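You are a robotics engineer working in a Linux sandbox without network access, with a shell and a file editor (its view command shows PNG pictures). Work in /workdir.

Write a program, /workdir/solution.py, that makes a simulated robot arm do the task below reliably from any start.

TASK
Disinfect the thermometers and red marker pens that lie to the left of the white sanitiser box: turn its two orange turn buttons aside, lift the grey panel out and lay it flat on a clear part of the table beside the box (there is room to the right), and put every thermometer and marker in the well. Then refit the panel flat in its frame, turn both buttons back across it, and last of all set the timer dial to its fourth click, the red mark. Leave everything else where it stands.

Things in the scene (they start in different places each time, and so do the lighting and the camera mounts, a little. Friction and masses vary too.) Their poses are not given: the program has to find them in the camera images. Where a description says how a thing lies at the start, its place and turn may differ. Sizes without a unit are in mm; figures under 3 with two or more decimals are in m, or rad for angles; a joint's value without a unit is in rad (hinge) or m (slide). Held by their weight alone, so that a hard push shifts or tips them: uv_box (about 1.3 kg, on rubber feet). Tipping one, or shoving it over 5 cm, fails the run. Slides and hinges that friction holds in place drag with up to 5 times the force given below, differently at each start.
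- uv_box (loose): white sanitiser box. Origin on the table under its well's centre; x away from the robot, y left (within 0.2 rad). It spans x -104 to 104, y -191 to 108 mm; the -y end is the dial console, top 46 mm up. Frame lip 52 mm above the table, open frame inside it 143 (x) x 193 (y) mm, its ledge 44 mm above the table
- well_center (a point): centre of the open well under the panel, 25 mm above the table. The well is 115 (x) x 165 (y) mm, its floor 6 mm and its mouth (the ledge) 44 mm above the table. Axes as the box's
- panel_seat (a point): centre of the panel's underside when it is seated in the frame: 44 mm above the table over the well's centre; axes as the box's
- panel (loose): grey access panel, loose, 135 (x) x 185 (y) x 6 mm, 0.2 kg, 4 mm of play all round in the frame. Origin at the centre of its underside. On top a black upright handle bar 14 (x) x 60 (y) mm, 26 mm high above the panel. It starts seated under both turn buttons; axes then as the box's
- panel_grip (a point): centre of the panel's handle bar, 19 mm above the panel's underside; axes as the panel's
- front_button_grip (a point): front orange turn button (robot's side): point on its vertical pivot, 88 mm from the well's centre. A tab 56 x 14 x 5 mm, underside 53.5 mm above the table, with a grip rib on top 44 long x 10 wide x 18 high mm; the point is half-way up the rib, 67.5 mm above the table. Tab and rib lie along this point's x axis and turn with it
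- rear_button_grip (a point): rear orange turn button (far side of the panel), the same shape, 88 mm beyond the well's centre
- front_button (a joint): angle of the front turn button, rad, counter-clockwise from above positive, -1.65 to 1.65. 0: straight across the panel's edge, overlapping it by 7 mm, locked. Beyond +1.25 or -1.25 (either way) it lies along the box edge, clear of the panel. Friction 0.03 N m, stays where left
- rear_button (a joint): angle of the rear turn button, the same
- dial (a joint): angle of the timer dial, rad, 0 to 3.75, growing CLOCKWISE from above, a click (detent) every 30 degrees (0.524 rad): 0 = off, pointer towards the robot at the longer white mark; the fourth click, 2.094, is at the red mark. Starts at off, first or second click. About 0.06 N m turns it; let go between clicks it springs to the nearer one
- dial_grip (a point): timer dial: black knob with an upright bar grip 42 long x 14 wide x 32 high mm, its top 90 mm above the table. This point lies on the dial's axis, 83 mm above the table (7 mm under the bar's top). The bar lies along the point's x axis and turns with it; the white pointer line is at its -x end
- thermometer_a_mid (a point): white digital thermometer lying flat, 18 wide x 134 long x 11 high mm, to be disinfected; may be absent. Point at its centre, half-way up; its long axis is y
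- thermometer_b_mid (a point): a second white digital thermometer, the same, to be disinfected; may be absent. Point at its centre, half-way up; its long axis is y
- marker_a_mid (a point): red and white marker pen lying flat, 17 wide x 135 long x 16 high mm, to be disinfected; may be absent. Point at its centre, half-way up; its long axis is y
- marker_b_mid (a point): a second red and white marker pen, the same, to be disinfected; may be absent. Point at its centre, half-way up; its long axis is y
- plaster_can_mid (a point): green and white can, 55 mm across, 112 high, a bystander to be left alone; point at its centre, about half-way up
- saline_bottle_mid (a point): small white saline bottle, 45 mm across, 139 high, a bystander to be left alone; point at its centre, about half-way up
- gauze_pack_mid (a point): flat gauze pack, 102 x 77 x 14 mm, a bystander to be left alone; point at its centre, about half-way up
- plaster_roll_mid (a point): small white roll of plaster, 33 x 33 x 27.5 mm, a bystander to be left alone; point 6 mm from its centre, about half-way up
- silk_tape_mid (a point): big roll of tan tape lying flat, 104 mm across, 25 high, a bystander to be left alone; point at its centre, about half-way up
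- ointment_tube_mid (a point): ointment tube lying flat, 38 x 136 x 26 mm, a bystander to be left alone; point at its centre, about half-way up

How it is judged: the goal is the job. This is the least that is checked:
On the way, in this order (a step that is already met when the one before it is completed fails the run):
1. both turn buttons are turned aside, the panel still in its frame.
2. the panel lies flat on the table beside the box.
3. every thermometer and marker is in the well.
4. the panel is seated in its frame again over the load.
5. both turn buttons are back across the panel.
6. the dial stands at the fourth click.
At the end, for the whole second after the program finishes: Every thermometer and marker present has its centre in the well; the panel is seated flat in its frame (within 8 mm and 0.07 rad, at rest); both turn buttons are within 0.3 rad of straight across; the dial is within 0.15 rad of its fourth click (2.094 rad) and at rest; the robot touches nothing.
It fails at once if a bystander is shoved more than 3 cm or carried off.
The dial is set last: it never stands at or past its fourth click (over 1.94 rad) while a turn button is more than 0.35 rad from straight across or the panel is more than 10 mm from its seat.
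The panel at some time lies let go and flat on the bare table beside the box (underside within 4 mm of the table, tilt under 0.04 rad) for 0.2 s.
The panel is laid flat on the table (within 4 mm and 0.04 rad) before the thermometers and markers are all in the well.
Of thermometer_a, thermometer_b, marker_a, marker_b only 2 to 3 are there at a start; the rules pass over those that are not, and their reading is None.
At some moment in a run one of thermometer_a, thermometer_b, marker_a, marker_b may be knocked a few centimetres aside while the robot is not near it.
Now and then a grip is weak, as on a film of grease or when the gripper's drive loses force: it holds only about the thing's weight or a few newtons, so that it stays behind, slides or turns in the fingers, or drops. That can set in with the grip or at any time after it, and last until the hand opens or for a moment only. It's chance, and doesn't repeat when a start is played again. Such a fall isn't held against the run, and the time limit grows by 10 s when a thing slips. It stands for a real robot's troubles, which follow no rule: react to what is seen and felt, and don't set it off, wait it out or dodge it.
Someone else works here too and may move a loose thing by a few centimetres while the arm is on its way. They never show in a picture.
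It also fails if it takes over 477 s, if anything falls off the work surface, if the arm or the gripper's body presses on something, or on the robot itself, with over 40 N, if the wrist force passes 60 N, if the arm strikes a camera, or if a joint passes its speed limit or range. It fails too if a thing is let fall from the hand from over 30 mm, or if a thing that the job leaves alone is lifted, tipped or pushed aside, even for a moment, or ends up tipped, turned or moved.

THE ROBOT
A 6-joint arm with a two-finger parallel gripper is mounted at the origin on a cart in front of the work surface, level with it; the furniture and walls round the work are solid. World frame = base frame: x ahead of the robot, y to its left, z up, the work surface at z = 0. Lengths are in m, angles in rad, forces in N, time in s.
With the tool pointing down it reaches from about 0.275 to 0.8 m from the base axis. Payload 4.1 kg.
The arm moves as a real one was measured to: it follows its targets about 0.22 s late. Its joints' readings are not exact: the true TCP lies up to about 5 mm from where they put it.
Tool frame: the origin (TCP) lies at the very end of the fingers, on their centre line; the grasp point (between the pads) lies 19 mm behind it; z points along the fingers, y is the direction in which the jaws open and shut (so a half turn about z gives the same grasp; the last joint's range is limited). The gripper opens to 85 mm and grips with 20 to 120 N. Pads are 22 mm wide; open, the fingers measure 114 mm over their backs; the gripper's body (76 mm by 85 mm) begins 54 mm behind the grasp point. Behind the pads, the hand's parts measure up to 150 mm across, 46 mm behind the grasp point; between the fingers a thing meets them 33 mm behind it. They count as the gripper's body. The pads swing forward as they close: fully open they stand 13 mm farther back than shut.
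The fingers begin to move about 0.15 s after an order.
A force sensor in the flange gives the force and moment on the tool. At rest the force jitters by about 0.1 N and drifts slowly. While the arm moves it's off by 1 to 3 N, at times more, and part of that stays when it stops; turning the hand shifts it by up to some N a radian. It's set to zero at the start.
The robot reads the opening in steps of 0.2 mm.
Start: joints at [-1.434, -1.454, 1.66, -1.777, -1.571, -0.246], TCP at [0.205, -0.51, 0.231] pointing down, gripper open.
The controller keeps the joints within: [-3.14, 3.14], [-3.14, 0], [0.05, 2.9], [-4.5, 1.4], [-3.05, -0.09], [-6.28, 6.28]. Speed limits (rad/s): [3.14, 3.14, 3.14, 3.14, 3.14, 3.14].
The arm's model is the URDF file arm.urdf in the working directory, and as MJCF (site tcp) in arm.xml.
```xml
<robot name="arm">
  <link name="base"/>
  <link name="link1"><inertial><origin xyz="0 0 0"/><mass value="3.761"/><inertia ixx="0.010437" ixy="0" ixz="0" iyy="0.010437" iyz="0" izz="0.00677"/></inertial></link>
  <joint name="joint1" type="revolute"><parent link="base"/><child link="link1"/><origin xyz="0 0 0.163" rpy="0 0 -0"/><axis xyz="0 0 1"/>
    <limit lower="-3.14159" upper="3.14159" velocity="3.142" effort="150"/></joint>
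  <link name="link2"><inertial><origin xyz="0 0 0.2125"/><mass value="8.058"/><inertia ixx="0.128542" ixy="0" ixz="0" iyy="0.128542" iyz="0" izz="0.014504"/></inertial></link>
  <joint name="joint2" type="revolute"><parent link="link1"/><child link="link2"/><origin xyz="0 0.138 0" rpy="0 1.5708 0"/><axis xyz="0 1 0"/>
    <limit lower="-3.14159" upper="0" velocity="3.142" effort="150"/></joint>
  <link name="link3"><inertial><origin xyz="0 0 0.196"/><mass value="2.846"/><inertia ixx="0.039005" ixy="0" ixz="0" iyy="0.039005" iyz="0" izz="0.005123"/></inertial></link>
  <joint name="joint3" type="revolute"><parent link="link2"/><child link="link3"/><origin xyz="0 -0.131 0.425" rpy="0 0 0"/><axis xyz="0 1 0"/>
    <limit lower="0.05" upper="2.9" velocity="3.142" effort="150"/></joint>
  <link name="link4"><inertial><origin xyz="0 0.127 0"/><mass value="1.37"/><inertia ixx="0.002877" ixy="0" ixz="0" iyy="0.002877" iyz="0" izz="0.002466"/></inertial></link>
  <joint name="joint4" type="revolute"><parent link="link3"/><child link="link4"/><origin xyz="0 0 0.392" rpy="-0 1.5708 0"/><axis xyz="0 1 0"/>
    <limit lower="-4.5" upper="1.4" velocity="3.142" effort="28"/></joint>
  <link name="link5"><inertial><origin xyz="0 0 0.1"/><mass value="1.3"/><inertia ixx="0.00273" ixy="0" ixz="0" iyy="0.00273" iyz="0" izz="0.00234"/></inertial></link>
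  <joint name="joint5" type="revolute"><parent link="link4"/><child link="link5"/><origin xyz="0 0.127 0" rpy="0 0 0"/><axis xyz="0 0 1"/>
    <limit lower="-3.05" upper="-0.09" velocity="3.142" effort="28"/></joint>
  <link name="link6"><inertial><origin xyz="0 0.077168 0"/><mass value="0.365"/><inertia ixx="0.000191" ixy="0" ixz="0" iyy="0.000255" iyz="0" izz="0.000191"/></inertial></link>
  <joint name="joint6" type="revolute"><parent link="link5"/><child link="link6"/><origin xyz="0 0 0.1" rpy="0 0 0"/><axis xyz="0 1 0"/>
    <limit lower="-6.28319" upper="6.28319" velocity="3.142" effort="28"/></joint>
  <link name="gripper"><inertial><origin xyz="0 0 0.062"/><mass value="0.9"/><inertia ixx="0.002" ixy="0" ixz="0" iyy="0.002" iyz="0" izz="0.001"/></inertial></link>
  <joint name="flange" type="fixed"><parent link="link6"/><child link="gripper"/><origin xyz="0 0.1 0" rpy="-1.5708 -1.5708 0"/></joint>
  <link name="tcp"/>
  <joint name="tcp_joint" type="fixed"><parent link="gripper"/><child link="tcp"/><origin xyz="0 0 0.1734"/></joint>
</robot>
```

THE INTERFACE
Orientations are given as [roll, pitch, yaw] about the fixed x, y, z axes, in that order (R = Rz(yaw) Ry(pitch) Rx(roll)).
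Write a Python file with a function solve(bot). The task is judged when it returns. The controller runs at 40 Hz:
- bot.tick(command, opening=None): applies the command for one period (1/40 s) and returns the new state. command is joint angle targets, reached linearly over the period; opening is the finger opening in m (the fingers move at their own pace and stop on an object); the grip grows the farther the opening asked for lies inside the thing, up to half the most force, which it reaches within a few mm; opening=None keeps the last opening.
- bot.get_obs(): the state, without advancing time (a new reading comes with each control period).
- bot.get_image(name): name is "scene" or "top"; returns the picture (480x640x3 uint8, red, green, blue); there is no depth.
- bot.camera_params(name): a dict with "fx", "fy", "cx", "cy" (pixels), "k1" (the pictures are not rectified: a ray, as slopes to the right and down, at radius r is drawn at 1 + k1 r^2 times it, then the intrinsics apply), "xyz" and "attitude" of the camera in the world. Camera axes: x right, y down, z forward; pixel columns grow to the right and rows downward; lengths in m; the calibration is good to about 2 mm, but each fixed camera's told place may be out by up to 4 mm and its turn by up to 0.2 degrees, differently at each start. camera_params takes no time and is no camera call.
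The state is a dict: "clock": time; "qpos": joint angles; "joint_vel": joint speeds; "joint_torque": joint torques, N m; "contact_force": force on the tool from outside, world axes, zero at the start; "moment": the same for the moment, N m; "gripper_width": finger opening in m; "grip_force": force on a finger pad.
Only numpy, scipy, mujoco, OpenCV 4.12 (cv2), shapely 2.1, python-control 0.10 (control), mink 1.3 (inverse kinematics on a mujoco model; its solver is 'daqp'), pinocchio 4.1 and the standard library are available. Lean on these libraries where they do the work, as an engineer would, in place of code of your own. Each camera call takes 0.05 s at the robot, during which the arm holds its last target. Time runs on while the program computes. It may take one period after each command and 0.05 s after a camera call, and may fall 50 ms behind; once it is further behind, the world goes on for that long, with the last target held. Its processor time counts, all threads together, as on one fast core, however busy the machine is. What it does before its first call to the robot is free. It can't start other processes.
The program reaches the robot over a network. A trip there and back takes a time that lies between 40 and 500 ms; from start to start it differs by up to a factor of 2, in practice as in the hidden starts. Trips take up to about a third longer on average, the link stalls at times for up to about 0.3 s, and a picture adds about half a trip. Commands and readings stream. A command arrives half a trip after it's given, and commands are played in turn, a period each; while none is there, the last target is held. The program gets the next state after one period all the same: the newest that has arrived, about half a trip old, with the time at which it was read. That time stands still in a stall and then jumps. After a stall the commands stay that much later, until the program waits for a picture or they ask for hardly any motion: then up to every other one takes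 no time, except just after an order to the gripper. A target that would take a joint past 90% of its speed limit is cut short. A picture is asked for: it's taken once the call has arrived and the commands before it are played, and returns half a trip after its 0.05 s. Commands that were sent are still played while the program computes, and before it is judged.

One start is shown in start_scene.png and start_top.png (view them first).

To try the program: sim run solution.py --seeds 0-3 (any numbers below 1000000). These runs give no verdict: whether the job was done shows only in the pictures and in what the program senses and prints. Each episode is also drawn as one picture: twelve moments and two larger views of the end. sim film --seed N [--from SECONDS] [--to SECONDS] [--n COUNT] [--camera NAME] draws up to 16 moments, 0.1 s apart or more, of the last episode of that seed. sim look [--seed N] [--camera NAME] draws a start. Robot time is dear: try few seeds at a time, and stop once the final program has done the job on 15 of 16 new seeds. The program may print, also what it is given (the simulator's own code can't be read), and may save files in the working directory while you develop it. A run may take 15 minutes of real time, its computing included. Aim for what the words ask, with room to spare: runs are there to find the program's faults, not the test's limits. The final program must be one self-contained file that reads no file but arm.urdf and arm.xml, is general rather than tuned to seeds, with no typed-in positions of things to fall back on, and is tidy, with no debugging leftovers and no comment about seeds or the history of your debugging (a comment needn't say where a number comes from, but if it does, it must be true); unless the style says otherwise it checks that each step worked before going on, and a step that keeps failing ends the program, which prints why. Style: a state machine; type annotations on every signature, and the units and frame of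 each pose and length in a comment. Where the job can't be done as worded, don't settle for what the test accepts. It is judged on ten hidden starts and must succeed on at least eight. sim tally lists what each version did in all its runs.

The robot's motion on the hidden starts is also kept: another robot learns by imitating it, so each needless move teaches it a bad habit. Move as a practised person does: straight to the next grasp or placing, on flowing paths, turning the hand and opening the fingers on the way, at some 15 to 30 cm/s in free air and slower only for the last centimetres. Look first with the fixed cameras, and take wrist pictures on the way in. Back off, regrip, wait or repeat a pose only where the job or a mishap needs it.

```bash
cd /workdir; ls -la; cat arm.xml; sim --help; nproc
```

View /workdir/start_scene.png

View /workdir/start_top.png

```text
total 1012
drwxr-xr-x  3 agent agent   4096 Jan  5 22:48 .
drwxr-xr-x 23 root  root    4096 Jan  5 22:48 ..
-rw-r--r--  1 agent agent   2853 Jan  1  1970 arm.urdf
-rw-r--r--  1 agent agent   1908 Jan  1  1970 arm.xml
drwxr-xr-x  2 agent agent   4096 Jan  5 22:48 pics
-rw-r--r--  1 agent agent 521716 Jan  1  1970 start_scene.png
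-rw-r--r--  1 agent agent 490898 Jan  1  1970 start_top.png
<mujoco model="arm">
  <compiler angle="radian" eulerseq="XYZ"/>
  <worldbody>
    <body name="link1" pos="0 0 0.163" euler="0 0 -0">
      <joint name="joint1" axis="0 0 1" range="-3.14159 3.14159" armature="2.92"/>
      <inertial pos="0 0 0" mass="3.761" fullinertia="0.010437 0.010437 0.00677 0 0 0"/>
      <body name="link2" pos="0 0.138 0" euler="0 1.5708 0">
        <joint name="joint2" axis="0 1 0" range="-3.14159 0" armature="2.92"/>
        <inertial pos="0 0 0.2125" mass="8.058" fullinertia="0.128542 0.128542 0.014504 0 0 0"/>
        <body name="link3" pos="0 -0.131 0.425" euler="0 0 0">
          <joint name="joint3" axis="0 1 0" range="0.05 2.9" armature="2.59"/>
          <inertial pos="0 0 0.196" mass="2.846" fullinertia="0.039005 0.039005 0.005123 0 0 0"/>
          <body name="link4" pos="0 0 0.392" euler="-0 1.5708 0">
            <joint name="joint4" axis="0 1 0" range="-4.5 1.4" armature="0.302"/>
            <inertial pos="0 0.127 0" mass="1.37" fullinertia="0.002877 0.002877 0.002466 0 0 0"/>
            <body name="link5" pos="0 0.127 0" euler="0 0 0">
              <joint name="joint5" axis="0 0 1" range="-3.05 -0.09" armature="0.297"/>
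              <inertial pos="0 0 0.1" mass="1.3" fullinertia="0.00273 0.00273 0.00234 0 0 0"/>
              <body name="link6" pos="0 0 0.1" euler="0 0 0">
                <joint name="joint6" axis="0 1 0" range="-6.28319 6.28319" armature="0.292"/>
                <inertial pos="0 0.077168 0" mass="0.365" fullinertia="0.000191 0.000255 0.000191 0 0 0"/>
                <body name="gripper" pos="0 0.1 0" euler="-1.5708 -1.5708 0">
                  <inertial pos="0 0 0.062" mass="0.9" diaginertia="0.002 0.002 0.001"/>
                  <site name="tcp" pos="0 0 0.1734"/>
                </body>
              </body>
            </body>
          </body>
        </body>
      </body>
    </body>
  </worldbody>
</mujoco>usage: sim [-h] {run,look,film,tally} ...

positional arguments:
  {run,look,film,tally}

options:
  -h, --help            show this help message and exit
4
```

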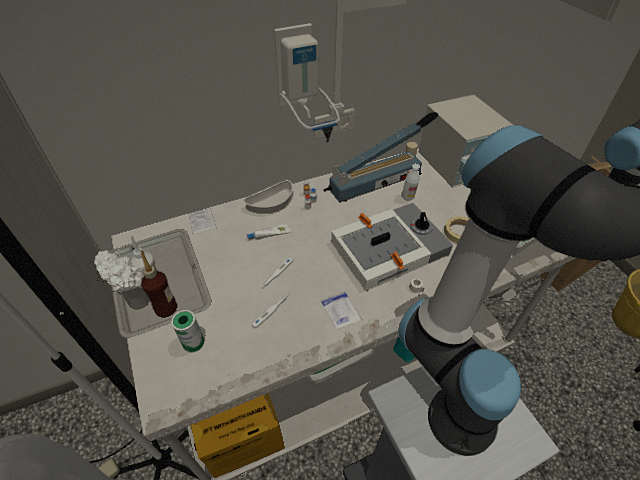

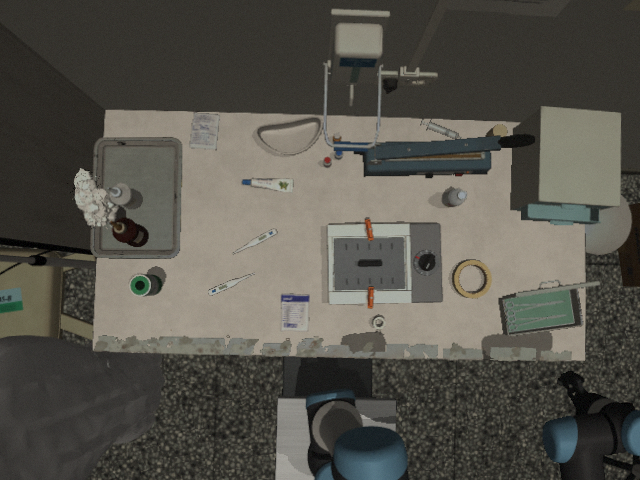

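```bash
cd /workdir; for c in run look film tally; do sim $c --help; done; sim tally; for s in 0 1 2 3; do sim look --seed $s --camera top; done; ls pics; python3 -c "import cv2,mujoco,scipy;print(mujoco.__version__,scipy.__version__)"; python3 -c "import matplotlib"
```

```text
usage: sim run [-h] [--seeds SEEDS] [--film] program

positional arguments:
  program

options:
  -h, --help     show this help message and exit
  --seeds SEEDS
  --film
usage: sim look [-h] [--seed SEED] [--camera CAMERA]

options:
  -h, --help       show this help message and exit
  --seed SEED
  --camera CAMERA
usage: sim film [-h] [--seed SEED] [--from START] [--to STOP] [--n N]
                [--camera CAMERA]

options:
  -h, --help       show this help message and exit
  --seed SEED
  --from START
  --to STOP
  --n N
  --camera CAMERA
usage: sim tally [-h] [program]

positional arguments:
  program

options:
  -h, --help  show this help message and exit
no runs yet
picture: /workdir/pics/look_1.png
picture: /workdir/pics/look_2.png
picture: /workdir/pics/look_3.png
picture: /workdir/pics/look_4.png
look_1.png
look_2.png
look_3.png
look_4.png
3.10.0 1.16.1
```

```bash
cd /workdir; for s in 4 5 6 7 8 9 10 11; do sim look --seed $s --camera top; done; python3 -c "
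import cv2,numpy as np
ims=[cv2.imread(f'pics/look_{i}.png') for i in range(1,13)]
print(ims[0].shape)
ims=[i[90:380,80:620] for i in ims]
cv2.imwrite('m.png',np.vstack([np.hstack(ims[i:i+3]) for i in range(0,12,3)]))"
```

View /workdir/m.png

```text
picture: /workdir/pics/look_5.png
picture: /workdir/pics/look_6.png
picture: /workdir/pics/look_7.png
picture: /workdir/pics/look_8.png
picture: /workdir/pics/look_9.png
picture: /workdir/pics/look_10.png
picture: /workdir/pics/look_11.png
picture: /workdir/pics/look_12.png
(480, 640, 3)
```

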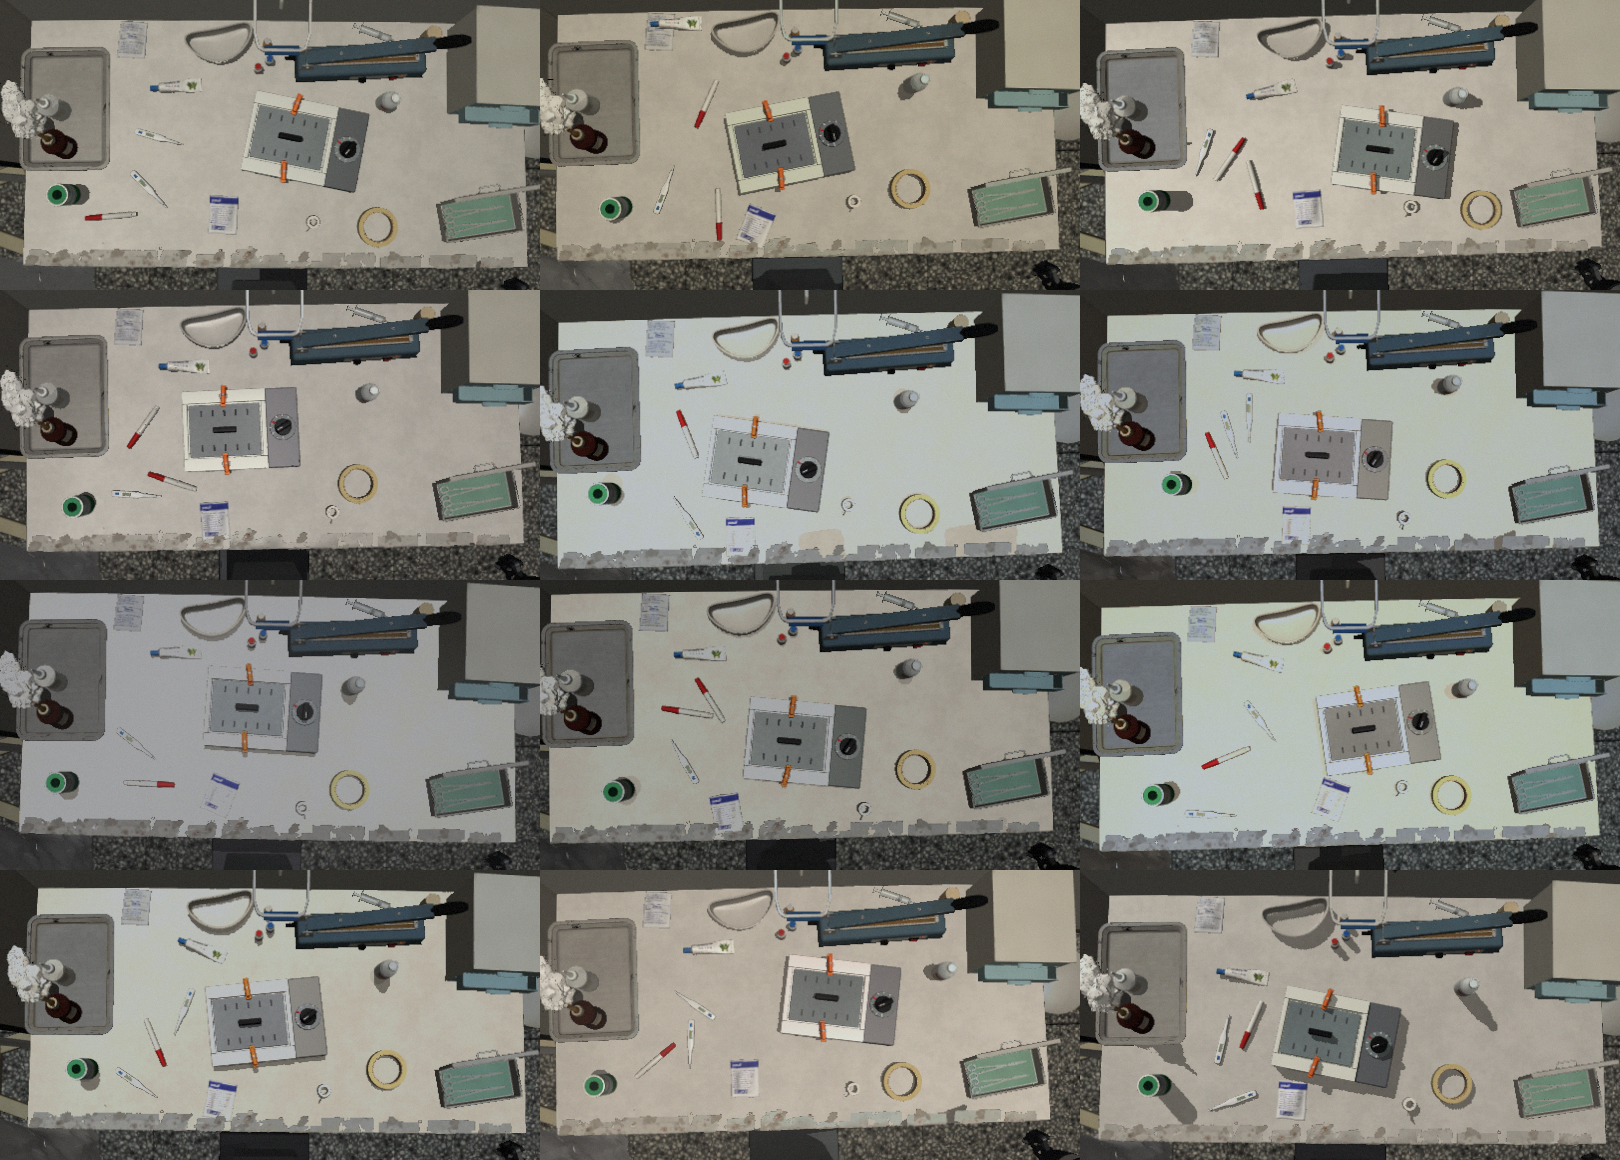

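```bash
cd /workdir; mkdir -p data; cat > grab.py <<'E'
import numpy as np, pickle, os
def solve(bot):
    d={'cam':{n:bot.camera_params(n) for n in('top','scene')}}
    t=[bot.get_obs()['clock']]
    for n in('top','scene'):
        d[n]=[]
        for i in range(2):
            d[n].append(bot.get_image(n)); t.append(bot.get_obs()['clock'])
    print(d['cam'],t,bot.get_obs())
    k=abs(hash(tuple(d['cam']['top']['xyz'])))%10**8
    pickle.dump(d,open(f'/workdir/data/g{k}.pkl','wb')); print(k)
E
time sim run grab.py --seeds 0-3; ls data pics
```

```text
seed 0: ran (3.17 s)
  peaks (forces smoothed over 0.04 s; joint_speed as a share of its limit): {'wrist_N': 0.02, 'joint_speed': 0.0}
  printed:
    {'top': {'fx': 560.9908338575905, 'fy': 560.9908338575905, 'cx': 322.12672273575765, 'cy': 238.65565941597234, 'k1': -0.06395575001084061, 'xyz': array([0.46146926, 0.08409966, 1.48115132]), 'attitude': array([-3.06613077e+00, -1.66938890e-03, -1.56669356e+00])}, 'scene': {'fx': 415.96649559327864, 'fy': 415.96649559327864, 'cx': 323.9038174024813, 'cy': 238.2422402173794, 'k1': -0.05310751203596253, 'xyz': array([-0.17445248,  0.40495042,  0.92088773]), 'attitude': array([-2.38781598,  0.02007753, -2.05355269])}} [0.0, 0.325, 0.8083, 1.2833, 1.7333] {'clock': 1.7333, 'qpos': array([-1.434096, -1.4535  ,  1.659996, -1.777296, -1.5708  , -0.246096]), 'joint_vel': array([1.47713455e-04, 3.66096980e-04, 3.27766830e-04, 3.67569005e-04,
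           5.71742097e-05, 3.03255521e-04]), 'joint_torque': array([-5.12880734e-03, -2.79950895e+01, -2.26599662e+01, -2.55514907e+00,
           -8.81864321e-03,  1.71015113e-02]), 'contact_force': array([-0.12545393, -0.01861944, -0.13420319]), 'moment': array([ 0.00284716, -0.00155011,  0.00189149]), 'grip_force': 0.0, 'gripper_width': 0.08533}
    28700693
seed 1: ran (4.49 s)
  peaks (forces smoothed over 0.04 s; joint_speed as a share of its limit): {'wrist_N': 0.02, 'joint_speed': 0.0}
  printed:
    {'top': {'fx': 560.9908338575905, 'fy': 560.9908338575905, 'cx': 322.12672273575765, 'cy': 238.65565941597234, 'k1': -0.06395575001084061, 'xyz': array([0.46371904, 0.0726541 , 1.47825555]), 'attitude': array([-3.08919279, -0.00618403, -1.59016823])}, 'scene': {'fx': 415.96649559327864, 'fy': 415.96649559327864, 'cx': 323.9038174024813, 'cy': 238.2422402173794, 'k1': -0.05310751203596253, 'xyz': array([-0.1591466 ,  0.42275106,  0.92547229]), 'attitude': array([-2.38081582,  0.00415521, -2.00873976])}} [0.0, 0.5167, 1.3583, 2.05, 2.9667] {'clock': 2.9667, 'qpos': array([-1.434108, -1.4535  ,  1.659996, -1.777296, -1.5708  , -0.246096]), 'joint_vel': array([ 1.56334859e-04, -4.45114850e-04,  7.80544418e-05,  2.79669768e-04,
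           -2.73447404e-04,  4.74443529e-04]), 'joint_torque': array([-6.35868079e-03, -2.79970063e+01, -2.26863110e+01, -2.52061854e+00,
            4.33547871e-02, -1.81580580e-02]), 'contact_force': array([-0.01570587,  0.12653288,  0.06570106]), 'moment': array([0.00846527, 0.01351855, 0.01954804]), 'grip_force': 0.0, 'gripper_width': 0.08533}
    85256810
seed 2: ran (3.28 s)
  peaks (forces smoothed over 0.04 s; joint_speed as a share of its limit): {'wrist_N': 0.02, 'joint_speed': 0.0}
  printed:
    {'top': {'fx': 560.9908338575905, 'fy': 560.9908338575905, 'cx': 322.12672273575765, 'cy': 238.65565941597234, 'k1': -0.06395575001084061, 'xyz': array([0.44823768, 0.066086  , 1.50489003]), 'attitude': array([-3.06957431,  0.00442777, -1.59988221])}, 'scene': {'fx': 415.96649559327864, 'fy': 415.96649559327864, 'cx': 323.9038174024813, 'cy': 238.2422402173794, 'k1': -0.05310751203596253, 'xyz': array([-0.17847654,  0.40303899,  0.93146283]), 'attitude': array([-2.38677985e+00, -7.42799048e-04, -2.01881039e+00])}} [0.0, 0.325, 0.8083, 1.2667, 1.85] {'clock': 1.85, 'qpos': array([-1.434096, -1.4535  ,  1.659996, -1.777308, -1.5708  , -0.246096]), 'joint_vel': array([-0.00082636, -0.00119675, -0.00027153,  0.00025711,  0.00020057,
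           -0.00032227]), 'joint_torque': array([-2.40806442e-02, -2.80225785e+01, -2.27325776e+01, -2.51185344e+00,
            4.51539573e-02,  1.47337793e-02]), 'contact_force': array([0.06905897, 0.00267219, 0.0162227 ]), 'moment': array([-0.01097575, -0.00698744, -0.01211157]), 'grip_force': 0.0, 'gripper_width': 0.08533}
    54617672
seed 3: ran (3.86 s)
  peaks (forces smoothed over 0.04 s; joint_speed as a share of its limit): {'wrist_N': 0.02, 'joint_speed': 0.0}
  printed:
    {'top': {'fx': 560.9908338575905, 'fy': 560.9908338575905, 'cx': 322.12672273575765, 'cy': 238.65565941597234, 'k1': -0.06395575001084061, 'xyz': array([0.46372071, 0.06553537, 1.50022885]), 'attitude': array([-3.08207046,  0.00399939, -1.58338027])}, 'scene': {'fx': 415.96649559327864, 'fy': 415.96649559327864, 'cx': 323.9038174024813, 'cy': 238.2422402173794, 'k1': -0.05310751203596253, 'xyz': array([-0.16957432,  0.41426343,  0.93558205]), 'attitude': array([-2.38693608, -0.01720773, -1.98807617])}} [0.0, 0.4667, 1.075, 1.725, 2.3667] {'clock': 2.3667, 'qpos': array([-1.434096, -1.4535  ,  1.659996, -1.777296, -1.5708  , -0.246096]), 'joint_vel': array([ 0.00047604, -0.00056042,  0.00131384, -0.00032913,  0.00034129,
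            0.00010116]), 'joint_torque': array([ 7.90662317e-03, -2.80574727e+01, -2.27128144e+01, -2.50555664e+00,
           -2.16545458e-02,  1.63529700e-02]), 'contact_force': array([ 0.36033478, -0.20123037,  0.02992632]), 'moment': array([ 0.01962913, -0.00449782,  0.00862813]), 'grip_force': 0.0, 'gripper_width': 0.08533}
    15730862
4 run
data:
g15730862.pkl
g28700693.pkl
g54617672.pkl
g85256810.pkl

pics:
look_1.png
look_10.png
look_11.png
look_12.png
look_2.png
look_3.png
look_4.png
look_5.png
look_6.png
look_7.png
look_8.png
look_9.png

real	0m12.569s
user	0m0.048s
sys	0m0.007s
```

```bash
cd /workdir; mv data/g28700693.pkl data/s0.pkl; mv data/g85256810.pkl data/s1.pkl; mv data/g54617672.pkl data/s2.pkl; mv data/g15730862.pkl data/s3.pkl
cat > grab.py <<'E'
import pickle
def solve(bot):
    d={'cam':{n:bot.camera_params(n) for n in('top','scene')}}
    for n in('top','scene'): d[n]=[bot.get_image(n)]
    pickle.dump(d,open('/workdir/data/last.pkl','wb'))
E
for s in $(seq 4 19); do sim run grab.py --seeds $s | head -1; mv data/last.pkl data/s$s.pkl; done
cat > dev.py <<'E'
import numpy as np,cv2,pickle
from scipy.spatial.transform import Rotation as Ro
def load(s): return pickle.load(open(f'/workdir/data/s{s}.pkl','rb'))
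def proj(c,P):
    p=(P-c['xyz'])@Ro.from_euler('xyz',c['attitude']).as_matrix()
    s=p[...,:2]/p[...,2:]; s=s*(1+c['k1']*(s**2).sum(-1,keepdims=True))
    return s*[c['fx'],c['fy']]+[c['cx'],c['cy']]
def ortho(c,im,x0,x1,y0,y1,z,r):
    X,Y=np.meshgrid(np.arange(x1,x0,-r),np.arange(y1,y0,-r),indexing='ij')
    uv=proj(c,np.stack([X,Y,X*0+z],-1)).astype(np.float32)
    return cv2.remap(im,uv[...,0],uv[...,1],cv2.INTER_CUBIC)
def save(n,im): cv2.imwrite(n,im[...,::-1] if im.ndim==3 else im)
E
python3 -c "
from dev import *
d=load(0)
o=[ortho(d['cam'][n],d[n][0],.15,.9,-.7,.8,0,.001) for n in('top','scene')]
for im in o:
  for y in np.arange(-.6,.8,.1): cv2.putText(im,'|%.1f'%y,(int((.8-y)*1000),740),0,.5,(255,255,0))
  for x in np.arange(.2,.9,.1): cv2.putText(im,'_%.1f'%x,(0,int((.9-x)*1000)),0,.5,(255,255,0))
save('m.png',np.vstack(o))
print(np.std(d['top'][0].astype(float)-d['top'][1],axis=(0,1))/1.41, np.std((d['top'][0].astype(float)-d['top'][1])[230:280,470:520],axis=(0,1))/1.41)"
```

View /workdir/m.png

```text
seed 4: ran (2.41 s)
seed 5: ran (2.43 s)
seed 6: ran (2.91 s)
seed 7: ran (2.31 s)
seed 8: ran (2.89 s)
seed 9: ran (2.62 s)
seed 10: ran (2.71 s)
seed 11: ran (2.44 s)
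seed 12: ran (2.6 s)
seed 13: ran (2.28 s)
seed 14: ran (2.46 s)
seed 15: ran (2.28 s)
seed 16: ran (2.25 s)
seed 17: ran (2.26 s)
seed 18: ran (2.76 s)
seed 19: ran (2.42 s)
[1.92668317 1.96457821 1.95592568] [1.64581799 1.69695536 1.69595866]
```

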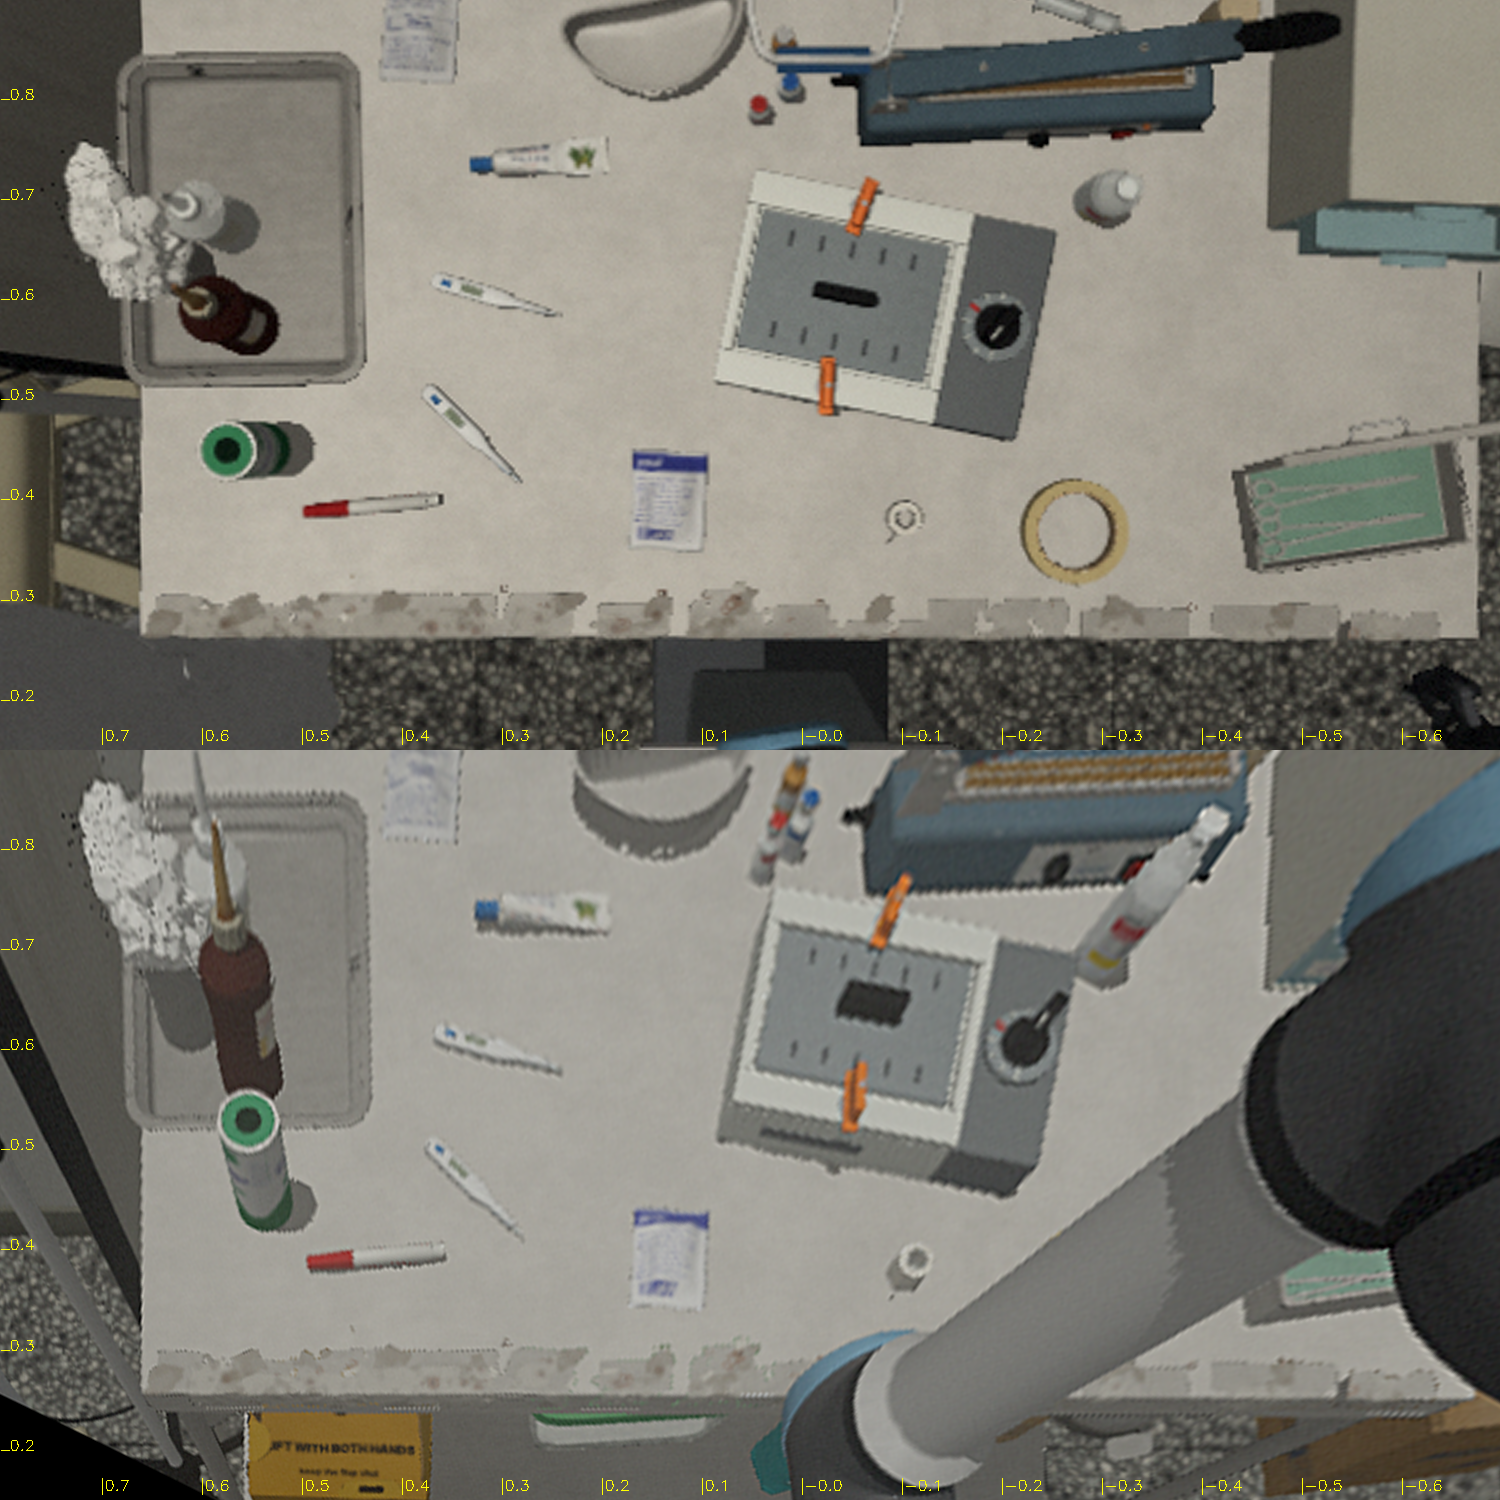

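```bash
cd /workdir; python3 -c "
from dev import *
o=[]
for s in range(20):
  d=load(s); im=ortho(d['cam']['top'],d['top'][0],.24,.86,-.68,.68,0,.0027); cv2.putText(im,str(s),(5,20),0,.7,(255,255,0),2); o.append(im)
save('m.png',np.vstack([np.hstack(o[i:i+4]) for i in range(0,20,4)]))
d=load(0)
save('m2.png',np.hstack([cv2.resize(d['top'][0][170:295,310:460],None,fx=6,fy=6,interpolation=0),cv2.resize(d['scene'][0][165:290,310:460],None,fx=6,fy=6,interpolation=0)]))
"
```

View /workdir/m.png

View /workdir/m2.png

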